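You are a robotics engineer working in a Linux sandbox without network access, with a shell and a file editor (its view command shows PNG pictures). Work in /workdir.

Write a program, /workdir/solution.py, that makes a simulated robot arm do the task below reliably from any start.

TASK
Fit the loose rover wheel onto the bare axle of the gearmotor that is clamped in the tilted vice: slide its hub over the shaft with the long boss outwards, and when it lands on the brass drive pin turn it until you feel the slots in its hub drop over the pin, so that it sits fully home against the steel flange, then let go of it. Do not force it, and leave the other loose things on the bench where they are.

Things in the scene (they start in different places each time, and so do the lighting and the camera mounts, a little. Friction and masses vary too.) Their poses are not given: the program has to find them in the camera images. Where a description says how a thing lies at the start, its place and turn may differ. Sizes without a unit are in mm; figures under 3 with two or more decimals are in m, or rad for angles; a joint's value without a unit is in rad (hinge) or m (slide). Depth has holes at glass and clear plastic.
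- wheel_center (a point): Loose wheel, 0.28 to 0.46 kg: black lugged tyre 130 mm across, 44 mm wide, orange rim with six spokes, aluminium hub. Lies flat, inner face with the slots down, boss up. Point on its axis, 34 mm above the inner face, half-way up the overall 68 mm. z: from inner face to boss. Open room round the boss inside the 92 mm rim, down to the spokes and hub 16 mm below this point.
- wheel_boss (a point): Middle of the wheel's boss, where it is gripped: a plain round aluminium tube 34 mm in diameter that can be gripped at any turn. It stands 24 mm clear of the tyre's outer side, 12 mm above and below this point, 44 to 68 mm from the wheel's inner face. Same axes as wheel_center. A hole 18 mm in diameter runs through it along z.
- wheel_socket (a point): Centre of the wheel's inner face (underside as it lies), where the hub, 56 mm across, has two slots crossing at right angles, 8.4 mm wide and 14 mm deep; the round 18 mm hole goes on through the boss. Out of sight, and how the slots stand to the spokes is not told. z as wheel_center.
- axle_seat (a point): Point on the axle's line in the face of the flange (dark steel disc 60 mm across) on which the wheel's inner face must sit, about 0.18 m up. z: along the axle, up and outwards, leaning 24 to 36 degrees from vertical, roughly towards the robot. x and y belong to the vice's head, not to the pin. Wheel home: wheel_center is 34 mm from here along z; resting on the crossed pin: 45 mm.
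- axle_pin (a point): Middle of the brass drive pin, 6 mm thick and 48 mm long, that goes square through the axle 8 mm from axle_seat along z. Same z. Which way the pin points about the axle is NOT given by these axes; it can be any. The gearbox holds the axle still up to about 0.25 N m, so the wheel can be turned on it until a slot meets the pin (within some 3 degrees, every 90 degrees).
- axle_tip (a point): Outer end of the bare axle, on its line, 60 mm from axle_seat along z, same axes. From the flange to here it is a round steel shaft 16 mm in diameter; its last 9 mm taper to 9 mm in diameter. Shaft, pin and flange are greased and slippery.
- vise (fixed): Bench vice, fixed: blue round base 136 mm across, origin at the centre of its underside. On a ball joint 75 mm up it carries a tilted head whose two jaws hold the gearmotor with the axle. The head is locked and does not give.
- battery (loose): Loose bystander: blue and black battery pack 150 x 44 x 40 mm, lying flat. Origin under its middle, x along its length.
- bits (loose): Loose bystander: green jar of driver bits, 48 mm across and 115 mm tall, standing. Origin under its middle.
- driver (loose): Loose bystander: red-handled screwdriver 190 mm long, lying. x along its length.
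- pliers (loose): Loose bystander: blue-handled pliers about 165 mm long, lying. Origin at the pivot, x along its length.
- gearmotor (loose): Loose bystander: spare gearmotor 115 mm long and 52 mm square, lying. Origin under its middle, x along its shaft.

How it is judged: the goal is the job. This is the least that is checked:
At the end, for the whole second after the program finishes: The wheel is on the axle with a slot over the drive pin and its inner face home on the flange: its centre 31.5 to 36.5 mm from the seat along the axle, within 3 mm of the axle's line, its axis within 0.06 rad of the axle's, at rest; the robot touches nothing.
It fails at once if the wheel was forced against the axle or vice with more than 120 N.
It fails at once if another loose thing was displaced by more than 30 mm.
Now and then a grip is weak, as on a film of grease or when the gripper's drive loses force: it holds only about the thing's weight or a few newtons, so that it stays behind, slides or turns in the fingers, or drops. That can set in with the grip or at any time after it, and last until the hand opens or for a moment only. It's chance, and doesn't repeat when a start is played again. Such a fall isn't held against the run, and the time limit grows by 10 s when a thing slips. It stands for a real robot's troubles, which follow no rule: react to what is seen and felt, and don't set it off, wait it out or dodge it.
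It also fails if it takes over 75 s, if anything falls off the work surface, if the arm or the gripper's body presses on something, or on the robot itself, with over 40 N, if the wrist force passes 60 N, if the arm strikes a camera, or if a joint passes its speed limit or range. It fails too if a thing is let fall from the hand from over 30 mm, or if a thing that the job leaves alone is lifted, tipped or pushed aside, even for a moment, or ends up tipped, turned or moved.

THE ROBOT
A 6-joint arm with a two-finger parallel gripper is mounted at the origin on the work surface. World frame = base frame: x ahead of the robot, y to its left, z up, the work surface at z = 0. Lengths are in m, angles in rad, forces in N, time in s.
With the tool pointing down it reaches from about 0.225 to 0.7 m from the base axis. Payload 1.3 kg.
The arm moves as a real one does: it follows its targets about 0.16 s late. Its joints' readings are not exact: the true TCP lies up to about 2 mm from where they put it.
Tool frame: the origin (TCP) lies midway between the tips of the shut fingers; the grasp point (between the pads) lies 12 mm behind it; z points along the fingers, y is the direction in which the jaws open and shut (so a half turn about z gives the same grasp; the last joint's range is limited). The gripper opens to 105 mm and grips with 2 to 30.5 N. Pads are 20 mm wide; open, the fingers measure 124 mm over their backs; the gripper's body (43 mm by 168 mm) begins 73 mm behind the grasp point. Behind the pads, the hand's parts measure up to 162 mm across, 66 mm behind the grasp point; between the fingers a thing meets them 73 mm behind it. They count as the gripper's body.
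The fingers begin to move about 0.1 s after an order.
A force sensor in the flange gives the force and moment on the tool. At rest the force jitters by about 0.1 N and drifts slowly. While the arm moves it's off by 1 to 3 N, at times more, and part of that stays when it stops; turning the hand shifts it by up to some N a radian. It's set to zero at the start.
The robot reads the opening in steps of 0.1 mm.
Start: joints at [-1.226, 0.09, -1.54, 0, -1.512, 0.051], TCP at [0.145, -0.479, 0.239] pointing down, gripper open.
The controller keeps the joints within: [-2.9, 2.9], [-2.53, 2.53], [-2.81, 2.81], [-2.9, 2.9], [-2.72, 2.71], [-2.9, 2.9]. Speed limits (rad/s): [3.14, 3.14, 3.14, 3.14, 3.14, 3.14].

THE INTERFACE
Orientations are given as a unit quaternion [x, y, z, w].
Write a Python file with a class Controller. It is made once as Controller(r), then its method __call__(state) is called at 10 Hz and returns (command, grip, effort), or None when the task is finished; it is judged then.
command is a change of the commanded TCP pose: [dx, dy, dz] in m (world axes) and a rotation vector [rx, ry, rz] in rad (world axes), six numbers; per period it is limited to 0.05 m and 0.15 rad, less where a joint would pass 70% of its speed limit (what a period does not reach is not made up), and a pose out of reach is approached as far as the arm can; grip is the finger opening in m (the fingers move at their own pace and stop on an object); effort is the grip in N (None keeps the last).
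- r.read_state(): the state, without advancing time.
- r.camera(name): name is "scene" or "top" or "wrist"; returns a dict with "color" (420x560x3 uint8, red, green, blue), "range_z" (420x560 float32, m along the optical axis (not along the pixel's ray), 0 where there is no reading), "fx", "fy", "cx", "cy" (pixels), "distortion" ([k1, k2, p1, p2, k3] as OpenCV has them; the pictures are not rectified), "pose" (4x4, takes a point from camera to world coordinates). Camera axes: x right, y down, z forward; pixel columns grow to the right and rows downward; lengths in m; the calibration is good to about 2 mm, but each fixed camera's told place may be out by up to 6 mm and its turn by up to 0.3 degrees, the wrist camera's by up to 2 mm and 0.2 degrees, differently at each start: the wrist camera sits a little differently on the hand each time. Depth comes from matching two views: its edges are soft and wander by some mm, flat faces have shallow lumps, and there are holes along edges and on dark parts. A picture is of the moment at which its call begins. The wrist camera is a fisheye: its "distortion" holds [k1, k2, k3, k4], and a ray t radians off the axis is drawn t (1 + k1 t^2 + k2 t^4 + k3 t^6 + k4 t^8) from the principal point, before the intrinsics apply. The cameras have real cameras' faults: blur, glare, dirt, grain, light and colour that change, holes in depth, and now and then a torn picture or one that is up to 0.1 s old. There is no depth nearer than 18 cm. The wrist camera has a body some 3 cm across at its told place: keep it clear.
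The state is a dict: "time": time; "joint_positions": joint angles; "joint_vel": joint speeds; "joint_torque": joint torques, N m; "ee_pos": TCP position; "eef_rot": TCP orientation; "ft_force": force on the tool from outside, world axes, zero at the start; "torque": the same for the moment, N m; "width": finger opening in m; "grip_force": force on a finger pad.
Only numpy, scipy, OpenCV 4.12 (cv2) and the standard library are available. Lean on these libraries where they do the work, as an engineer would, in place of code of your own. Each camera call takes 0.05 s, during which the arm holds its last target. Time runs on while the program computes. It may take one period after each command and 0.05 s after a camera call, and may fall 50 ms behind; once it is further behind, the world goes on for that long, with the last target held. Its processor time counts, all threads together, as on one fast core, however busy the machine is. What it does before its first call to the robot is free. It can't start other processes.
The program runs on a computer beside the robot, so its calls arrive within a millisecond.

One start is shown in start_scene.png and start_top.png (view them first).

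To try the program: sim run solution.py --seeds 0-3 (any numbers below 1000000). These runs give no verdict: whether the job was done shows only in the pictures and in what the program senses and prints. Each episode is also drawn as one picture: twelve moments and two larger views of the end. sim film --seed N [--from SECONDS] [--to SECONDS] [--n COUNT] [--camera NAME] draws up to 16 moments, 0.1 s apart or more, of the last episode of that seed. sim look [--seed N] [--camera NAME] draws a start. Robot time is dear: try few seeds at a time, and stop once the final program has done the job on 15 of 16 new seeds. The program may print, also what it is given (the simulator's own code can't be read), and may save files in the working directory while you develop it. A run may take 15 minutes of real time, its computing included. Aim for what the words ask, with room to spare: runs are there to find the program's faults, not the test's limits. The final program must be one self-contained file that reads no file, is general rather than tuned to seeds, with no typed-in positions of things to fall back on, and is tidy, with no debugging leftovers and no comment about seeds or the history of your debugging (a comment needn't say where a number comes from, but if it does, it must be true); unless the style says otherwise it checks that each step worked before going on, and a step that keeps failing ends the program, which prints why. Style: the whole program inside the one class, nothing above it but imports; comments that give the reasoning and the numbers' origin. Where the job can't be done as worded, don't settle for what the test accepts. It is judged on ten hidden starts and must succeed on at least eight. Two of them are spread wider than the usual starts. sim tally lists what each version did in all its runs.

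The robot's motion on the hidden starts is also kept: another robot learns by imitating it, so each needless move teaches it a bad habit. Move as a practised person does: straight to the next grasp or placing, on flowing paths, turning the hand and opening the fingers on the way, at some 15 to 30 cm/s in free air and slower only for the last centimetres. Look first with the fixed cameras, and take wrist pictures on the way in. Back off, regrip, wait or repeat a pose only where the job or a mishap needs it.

View /workdir/start_scene.png

View /workdir/start_top.png

```bash
cd /workdir; ls -la; sim --help; sim run --help; sim look --help; sim film --help; nproc; python3 -V
```

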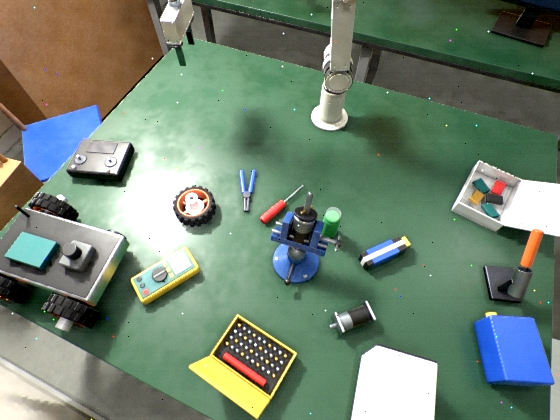

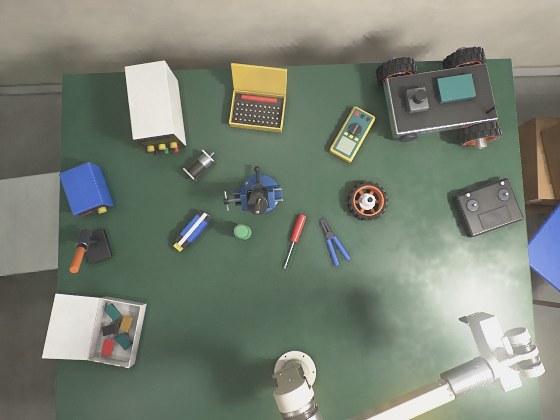

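```text
total 660
drwxr-xr-x  3 agent agent   4096 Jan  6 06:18 .
drwxr-xr-x 23 root  root    4096 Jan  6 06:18 ..
drwxr-xr-x  2 agent agent   4096 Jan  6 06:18 pics
-rw-r--r--  1 agent agent 367882 Jan  1  1970 start_scene.png
-rw-r--r--  1 agent agent 293899 Jan  1  1970 start_top.png
usage: sim [-h] {run,look,film,tally} ...

positional arguments:
  {run,look,film,tally}

options:
  -h, --help            show this help message and exit
usage: sim run [-h] [--seeds SEEDS] [--film] program

positional arguments:
  program

options:
  -h, --help     show this help message and exit
  --seeds SEEDS
  --film
usage: sim look [-h] [--seed SEED] [--camera CAMERA]

options:
  -h, --help       show this help message and exit
  --seed SEED
  --camera CAMERA
usage: sim film [-h] [--seed SEED] [--from START] [--to STOP] [--n N]
                [--camera CAMERA]

options:
  -h, --help       show this help message and exit
  --seed SEED
  --from START
  --to STOP
  --n N
  --camera CAMERA
4
Python 3.13.15
```

```bash
cd /workdir; mkdir -p d; cat > cap.py <<'E'
import numpy as np, pickle, time, os
class Controller:
    def __init__(s,r): s.r=r
    def __call__(s,st):
        d={'st':st}
        for n in ('scene','top','wrist'): d[n]=s.r.camera(n)
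        for n in ('scene','top'): d[n+'2']=s.r.camera(n)
        i=0
        while os.path.exists(f'/workdir/d/c{i}.pkl'): i+=1
        pickle.dump(d,open(f'/workdir/d/c{i}.pkl','wb'))
        print(i,st)
        for n in ('scene','top','wrist'): print({k:v for k,v in d[n].items() if k not in('color','range_z')})
        return None
E
sim run cap.py --seeds 0-0; ls d pics; python3 -c "import matplotlib; print('mpl')"
```

```text
seed 0: ran (1.55 s)
  peaks (forces smoothed over 0.04 s; joint_speed as a share of its limit): {'wrist_N': 0.02, 'joint_speed': 0.0}
  printed:
    0 {'time': 0.0, 'joint_positions': array([-1.22650230e+00,  9.09403225e-02, -1.54187847e+00,  1.17527470e-04,
           -1.51149942e+00,  5.04934214e-02]), 'joint_vel': array([ 0.00137999, -0.00096453, -0.00192816, -0.00162153, -0.00304243,
           -0.00030703]), 'joint_torque': array([ 2.25758400e-02, -1.17185564e+01,  8.25359993e+00, -3.62027643e-01,
           -5.44691170e-03,  1.10830138e-02]), 'ee_pos': array([ 0.14460688, -0.477931  ,  0.23720448]), 'eef_rot': array([ 0.80298905, -0.59599222, -0.00110136, -0.00080474]), 'ft_force': array([0., 0., 0.]), 'torque': array([-8.71299920e-05, -1.22594682e-03,  7.41587983e-04]), 'grip_force': 0.0, 'width': 0.10504200000000001}
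    {'fx': 344.45250000000004, 'fy': 343.56, 'cx': 272.12375, 'cy': 211.46875, 'distortion': array([-0.05142,  0.05377, -0.00019,  0.00067, -0.01749]), 'pose': array([[-0.378181  ,  0.81069449, -0.446938  ,  0.95487492],
           [ 0.92570738,  0.33467498, -0.17623424,  0.19769032],
           [ 0.00670683, -0.48038224, -0.87703359,  0.98173416],
           [ 0.        ,  0.        ,  0.        ,  1.        ]])}
    {'fx': 405.74333333333334, 'fy': 405.88916666666665, 'cx': 281.18, 'cy': 209.58166666666665, 'distortion': array([ 8.700e-03, -5.664e-02, -3.500e-04,  8.000e-05,  3.764e-02]), 'pose': array([[-0.00733759, -0.99343535,  0.11415938,  0.4090345 ],
           [-0.99997152,  0.00708828, -0.00258969,  0.01875272],
           [ 0.0017635 , -0.11417513, -0.99345907,  1.3543999 ],
           [ 0.        ,  0.        ,  0.        ,  1.        ]])}
    {'fx': 207.41875000000002, 'fy': 207.9, 'cx': 279.5, 'cy': 209.5, 'distortion': array([0.3497, 0.0012, 0.    , 0.    ]), 'pose': array([[-9.57270890e-01, -2.74373521e-01, -9.13871670e-02,
             1.88467597e-01],
           [-2.89192732e-01,  9.08310341e-01,  3.02224896e-01,
            -5.50686720e-01],
           [ 8.53999569e-05,  3.15739600e-01, -9.48845877e-01,
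             3.81056391e-01],
           [ 0.00000000e+00,  0.00000000e+00,  0.00000000e+00,
             1.00000000e+00]])}
1 run
d:
c0.pkl

pics:
Traceback (most recent call last):
  File "<string>", line 1, in <module>
    import matplotlib; print('mpl')
    ^^^^^^^^^^^^^^^^^
ModuleNotFoundError: No module named 'matplotlib'
```

```bash
cd /workdir; sed -i '/print/d' cap.py; sim run cap.py --seeds 1-7 | tail -3; ls d pics; cat > v.py <<'E'
import pickle,cv2,numpy as np
D=[pickle.load(open(f'd/c{i}.pkl','rb')) for i in range(8)]
for n in ('top','scene','wrist'):
    im=[d[n]['color'][...,::-1] for d in D]
    cv2.imwrite(f'{n}.png',np.vstack([np.hstack(im[:3]),np.hstack(im[3:6]),np.hstack(im[6:]+[im[0]*0])]))
E
python3 v.py
```

View /workdir/top.png

View /workdir/scene.png

View /workdir/wrist.png

```text
seed 7: ran (1.55 s)
  peaks (forces smoothed over 0.04 s; joint_speed as a share of its limit): {'wrist_N': 0.02, 'joint_speed': 0.0}
7 run
d:
c0.pkl
c1.pkl
c2.pkl
c3.pkl
c4.pkl
c5.pkl
c6.pkl
c7.pkl

pics:
```

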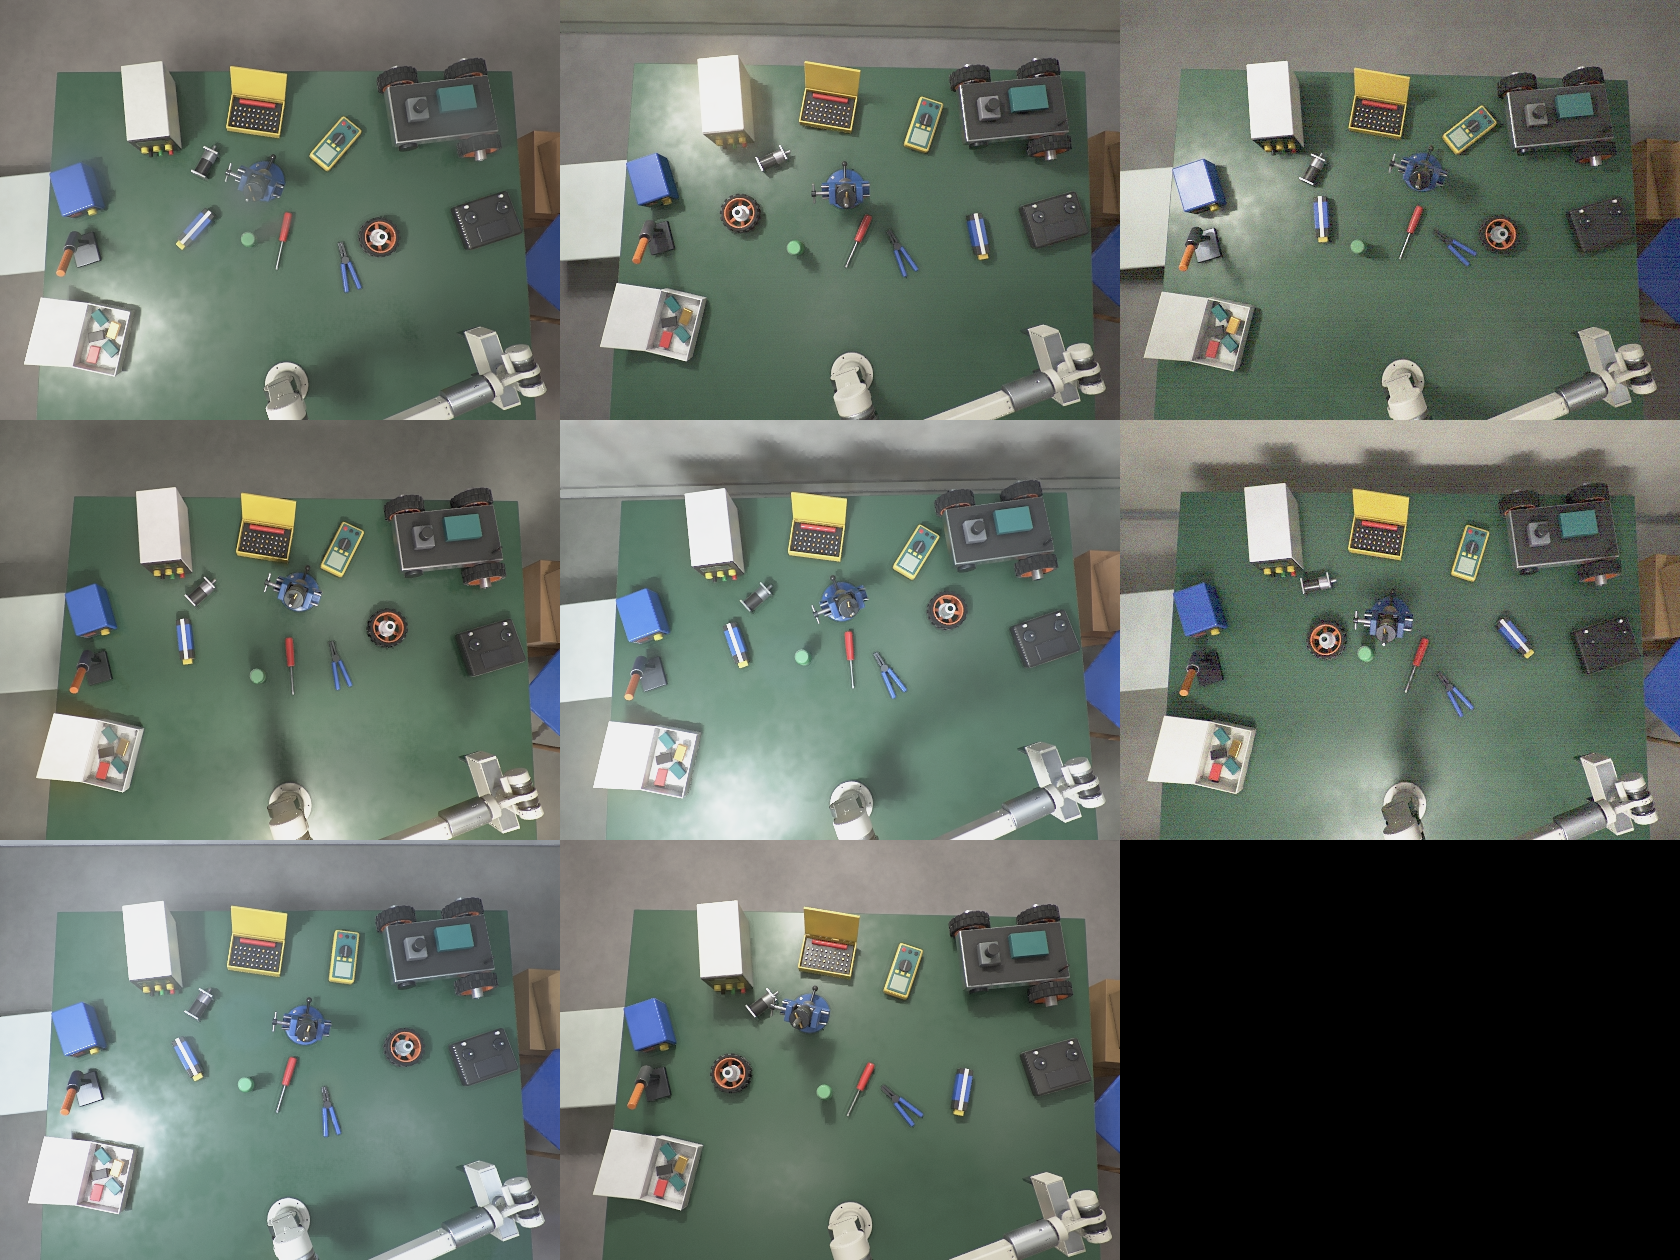

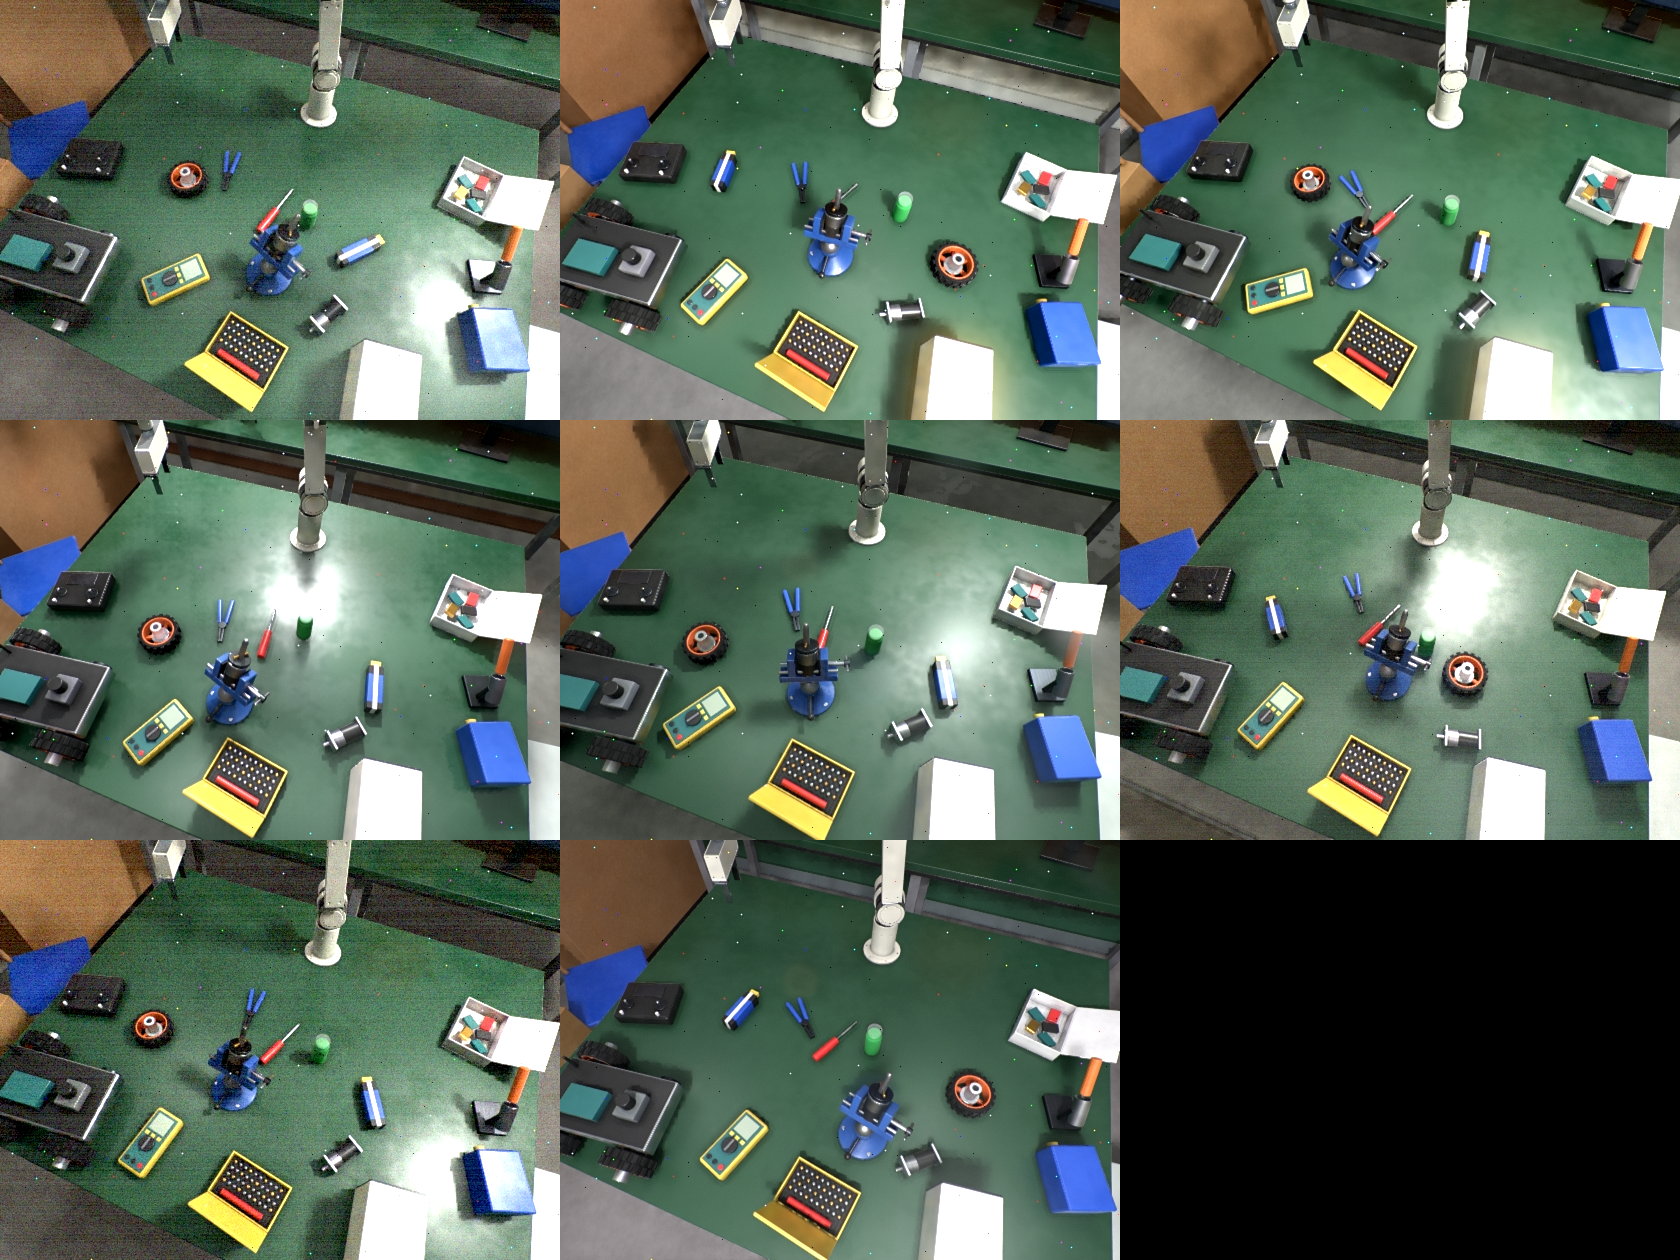

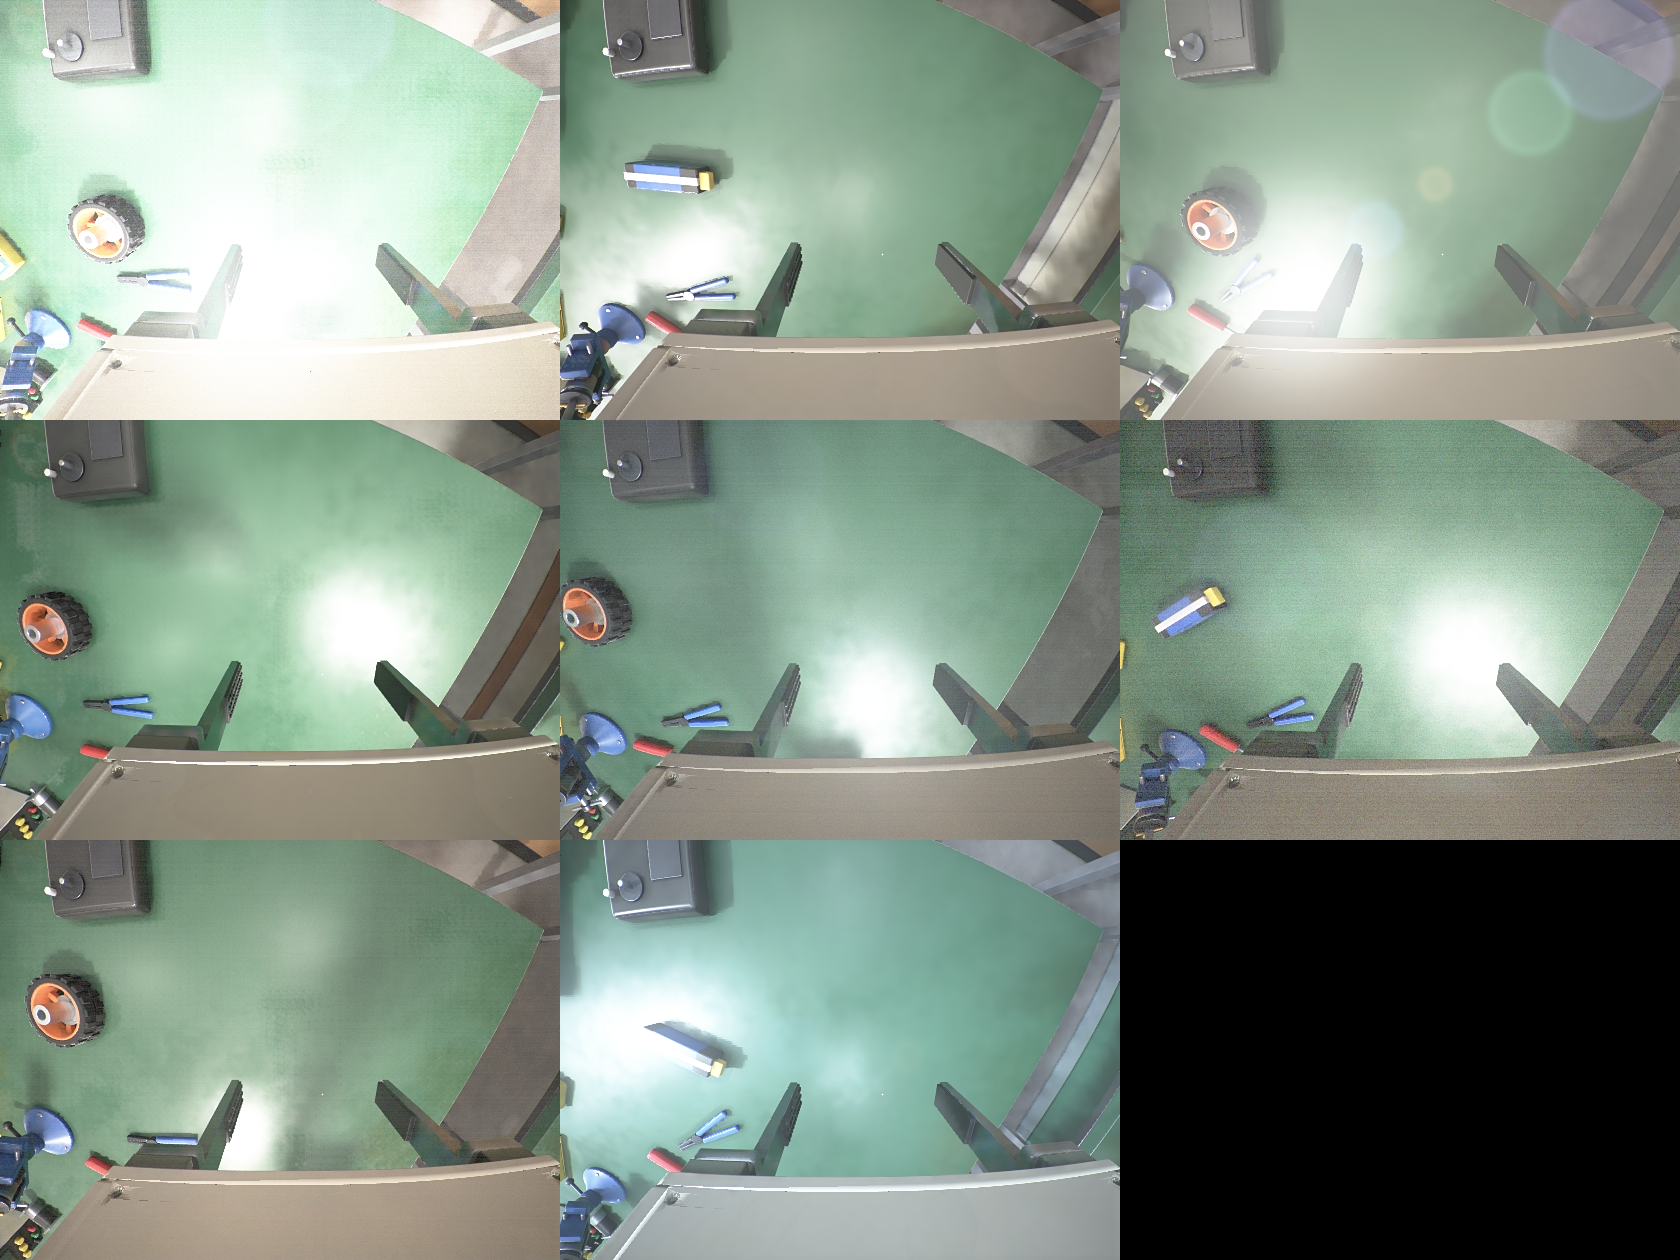

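```bash
cd /workdir; cat > u.py <<'E'
import pickle,cv2,numpy as np
from scipy.spatial.transform import Rotation as R
np.set_printoptions(precision=4,suppress=True,linewidth=160)
def rays(c):
    K=np.array([[c['fx'],0,c['cx']],[0,c['fy'],c['cy']],[0,0,1]])
    u,v=np.meshgrid(np.arange(560.),np.arange(420.)); p=np.stack([u,v],-1).reshape(-1,1,2)
    d=np.asarray(c['distortion'],float)
    n=cv2.fisheye.undistortPoints(p,K,d) if len(d)==4 else cv2.undistortPoints(p,K,d)
    return np.concatenate([n.reshape(420,560,2),np.ones((420,560,1))],-1)
def cloud(c):
    P=rays(c)*c['range_z'][...,None]
    P=P@c['pose'][:3,:3].T+c['pose'][:3,3]; P[c['range_z']==0]=np.nan
    return P
def proj(c,X):
    K=np.array([[c['fx'],0,c['cx']],[0,c['fy'],c['cy']],[0,0,1]]); d=np.asarray(c['distortion'],float)
    Y=((np.asarray(X,float).reshape(-1,3)-c['pose'][:3,3])@c['pose'][:3,:3]).reshape(-1,1,3)
    f=cv2.fisheye.projectPoints if len(d)==4 else cv2.projectPoints
    return f(Y,np.zeros(3),np.zeros(3),K,d)[0].reshape(-1,2)
def hcol(z,lo,hi):
    im=cv2.applyColorMap((np.clip((np.nan_to_num(z)-lo)/(hi-lo),0,1)*255).astype(np.uint8),cv2.COLORMAP_TURBO); im[np.isnan(z)]=0; return im
E
cat > v.py <<'E'
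from u import *
D=[pickle.load(open(f'd/c{i}.pkl','rb')) for i in range(8)]
rows=[]
for d in D[:6]:
    P=cloud(d['top']); m=(P[...,2]>.15)&(P[...,0]>.3)&(P[...,0]<.7)&(abs(P[...,1])<.2)
    c=np.median(P[m],0); print(c,P[m][:,2].max())
    row=[]
    for n in('top','scene'):
        u,v=proj(d[n],c)[0].astype(int); s=np.s_[v-35:v+35,u-35:u+35]
        row+=[d[n]['color'][...,::-1][s],hcol(cloud(d[n])[...,2],.08,.25)[s]]
    rows.append(cv2.resize(np.hstack(row),None,fx=4,fy=4,interpolation=cv2.INTER_NEAREST))
cv2.imwrite('a.png',np.vstack(rows))
d=D[0]; st=d['st']; Rt=R.from_quat(st['eef_rot']).as_matrix()
print(Rt); print(Rt.T@d['wrist']['pose'][:3,:3], Rt.T@(d['wrist']['pose'][:3,3]-st['ee_pos']))
cv2.imwrite('b.png',np.hstack([hcol(cloud(d[n])[...,2],-.02,.1) for n in('top','scene','wrist')]))
E
python3 v.py
```

View /workdir/a.png

View /workdir/b.png

```text
[0.6103 0.0913 0.1759] 0.22385842284257018
[0.5697 0.0299 0.1794] 0.2321319869795595
[ 0.6499 -0.0382  0.1768] 0.23371722364753822
[ 0.6489 -0.0057  0.1782] 0.22400585626853364
[0.6159 0.0123 0.1789] 0.22957019945234802
[0.5512 0.0552 0.1719] 0.2191288839566219
[[ 0.2896 -0.9572 -0.0008]
 [-0.9571 -0.2896  0.0026]
 [-0.0027  0.     -1.    ]]
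[[-0.0004 -0.9497 -0.3131]
 [ 1.     -0.0004 -0.0001]
 [-0.0001 -0.3131  0.9497]] [ 0.0819 -0.0209 -0.1441]
```

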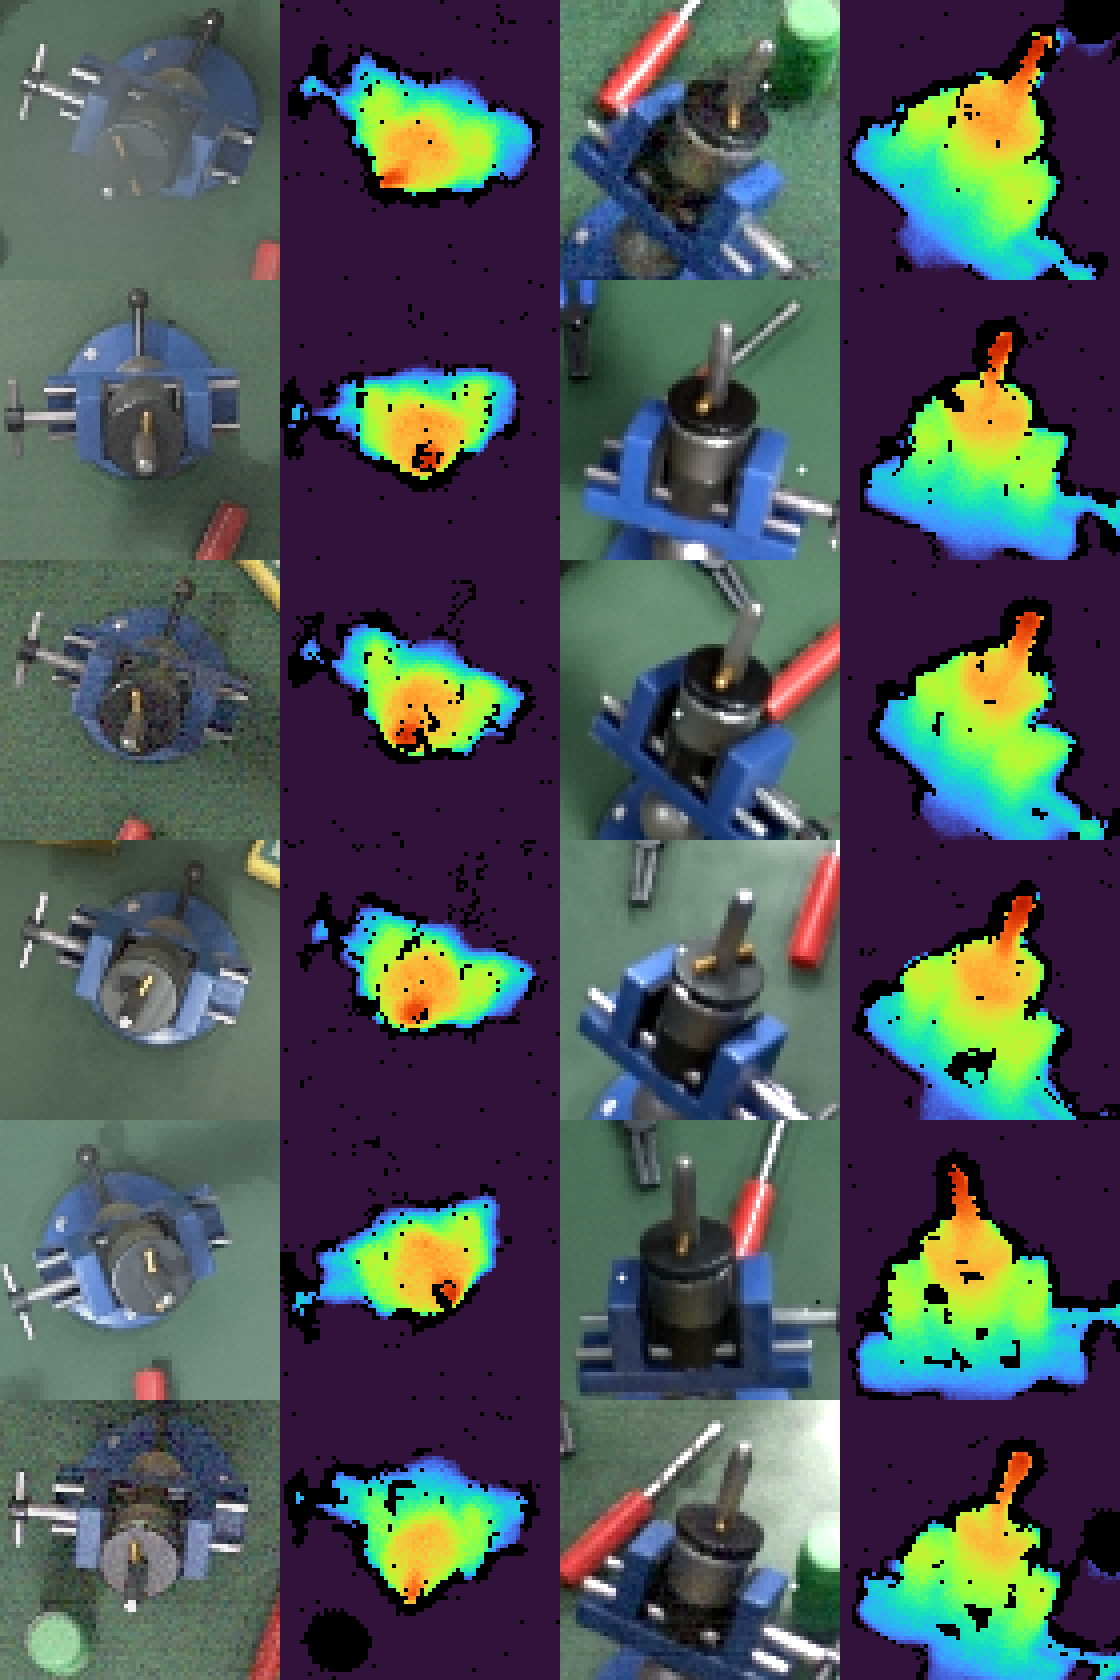

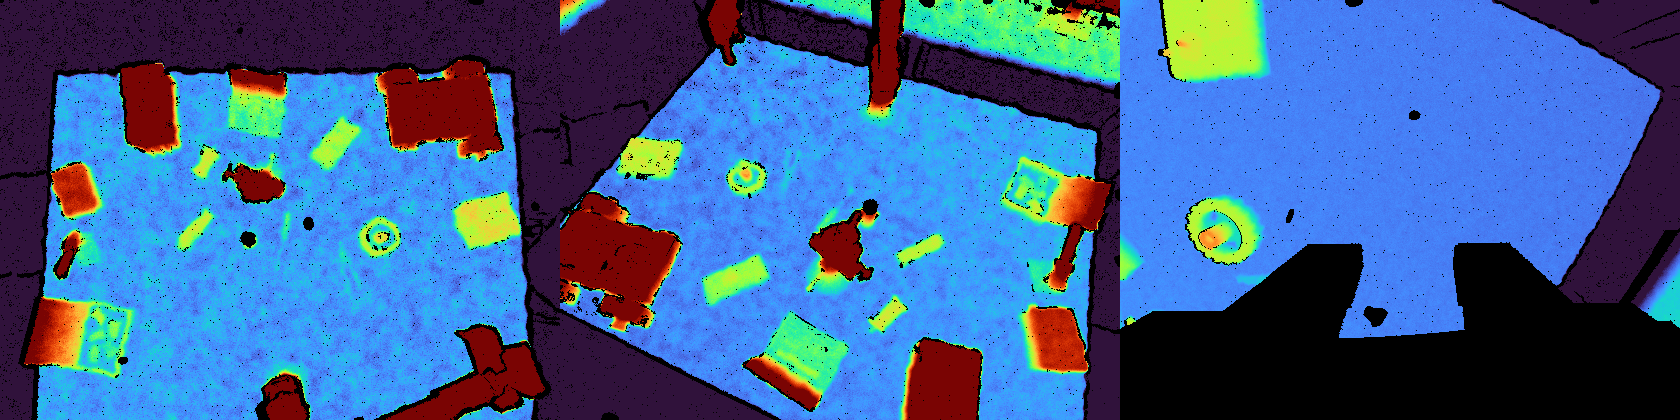

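```bash
cd /workdir; cat > ex.py <<'E'
import numpy as np, pickle, os, cv2
from scipy.spatial.transform import Rotation as R
class Controller:
    def __init__(s,r): s.r=r; s.g=s.run(); s.log=[]; s.pics=[]
    def __call__(s,st):
        s.st=st
        c=next(s.g,None); s.log.append((st,c))
        if c is None:
            i=0
            while os.path.exists(f'/workdir/d/e{i}.pkl'): i+=1
            pickle.dump(dict(log=s.log,pics=s.pics,fixed=s.fixed),open(f'/workdir/d/e{i}.pkl','wb'))
        return c
    def go(s,p,Rm,v=.25,snap=False):
        p0,R0=s.p.copy(),s.R; rv=(Rm*R0.inv()).as_rotvec()
        n=int(max(np.linalg.norm(p-p0)/v,np.linalg.norm(rv)/.7)*15)+1
        for i in range(1,n+1):
            u=i/n; u=u*u*(3-2*u); q=p0+u*(p-p0); Q=R.from_rotvec(rv*u)*R0
            c=np.r_[q-s.p,(Q*s.R.inv()).as_rotvec()]; s.p,s.R=q,Q
            if snap and i%2==0: s.pics.append(('mov',s.r.read_state(),s.r.camera('wrist')))
            yield c,.06,None
        for i in range(4): yield np.zeros(6),.06,None
        s.pics.append(('still',s.r.read_state(),s.r.camera('wrist')))
    def run(s):
        s.p=s.st['ee_pos'].copy(); s.R=R.from_quat(s.st['eef_rot'])
        s.fixed={n:s.r.camera(n) for n in('top','scene')}
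        c=s.fixed['top']; u,v=np.meshgrid(np.arange(560.),np.arange(420.)); z=c['range_z']
        P=np.stack([(u-c['cx'])/c['fx']*z,(v-c['cy'])/c['fy']*z,z],-1)@c['pose'][:3,:3].T+c['pose'][:3,3]
        m=(P[...,2]>.15)&(P[...,0]>.3)&(P[...,0]<.7)&(abs(P[...,1])<.2)&(z>0)
        C=np.median(P[m],0); az=np.arctan2(C[1],C[0])
        def rot(tilt,yaw): return R.from_euler('z',az)*R.from_euler('y',-tilt)*R.from_euler('z',yaw)*R.from_euler('x',np.pi)
        T=rot(.52,0)
        for off,yaw,snap in (((0,.25,-.12),0,0),((0,.14,-.12),0,1),((0,.10,-.12),1.3,0),((0,0,-.13),0,0),((0,-.16,-.12),0,1),((-.12,0,-.12),0,0)):
            yield from s.go(C+T.apply(off),rot(.52,yaw),snap=snap)
        yield from s.go(C+[-.02,0,.12],rot(0,0))
E
sim run ex.py --seeds 0-2; cat > v.py <<'E'
from u import *
for k in range(3):
  d=pickle.load(open(f'd/e{k}.pkl','rb'))
  S=[p[2] for p in d['pics'] if p[0]=='still']
  im=[c['color'][...,::-1] for c in S]+[hcol(cloud(S[i])[...,2],.05,.25) for i in(1,2)]
  cv2.imwrite(f'a{k}.png',np.vstack([np.hstack(im[i:i+3]) for i in(0,3,6)]))
E
python3 v.py
```

View /workdir/a1.png

```text
seed 0: ran (18.05 s)
  peaks (forces smoothed over 0.04 s; joint_speed as a share of its limit): {'wrist_N': 0.6, 'joint_speed': 0.43}
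seed 1: ran (17.75 s)
  peaks (forces smoothed over 0.04 s; joint_speed as a share of its limit): {'wrist_N': 0.6, 'joint_speed': 0.43}
seed 2: ran (17.65 s)
  peaks (forces smoothed over 0.04 s; joint_speed as a share of its limit): {'wrist_N': 0.6, 'joint_speed': 0.46}
seed 0 drawn, picture: /workdir/pics/film_11_0.png
seed 1 drawn, picture: /workdir/pics/film_11_1.png
seed 2 drawn, picture: /workdir/pics/film_11_2.png
3 run
```

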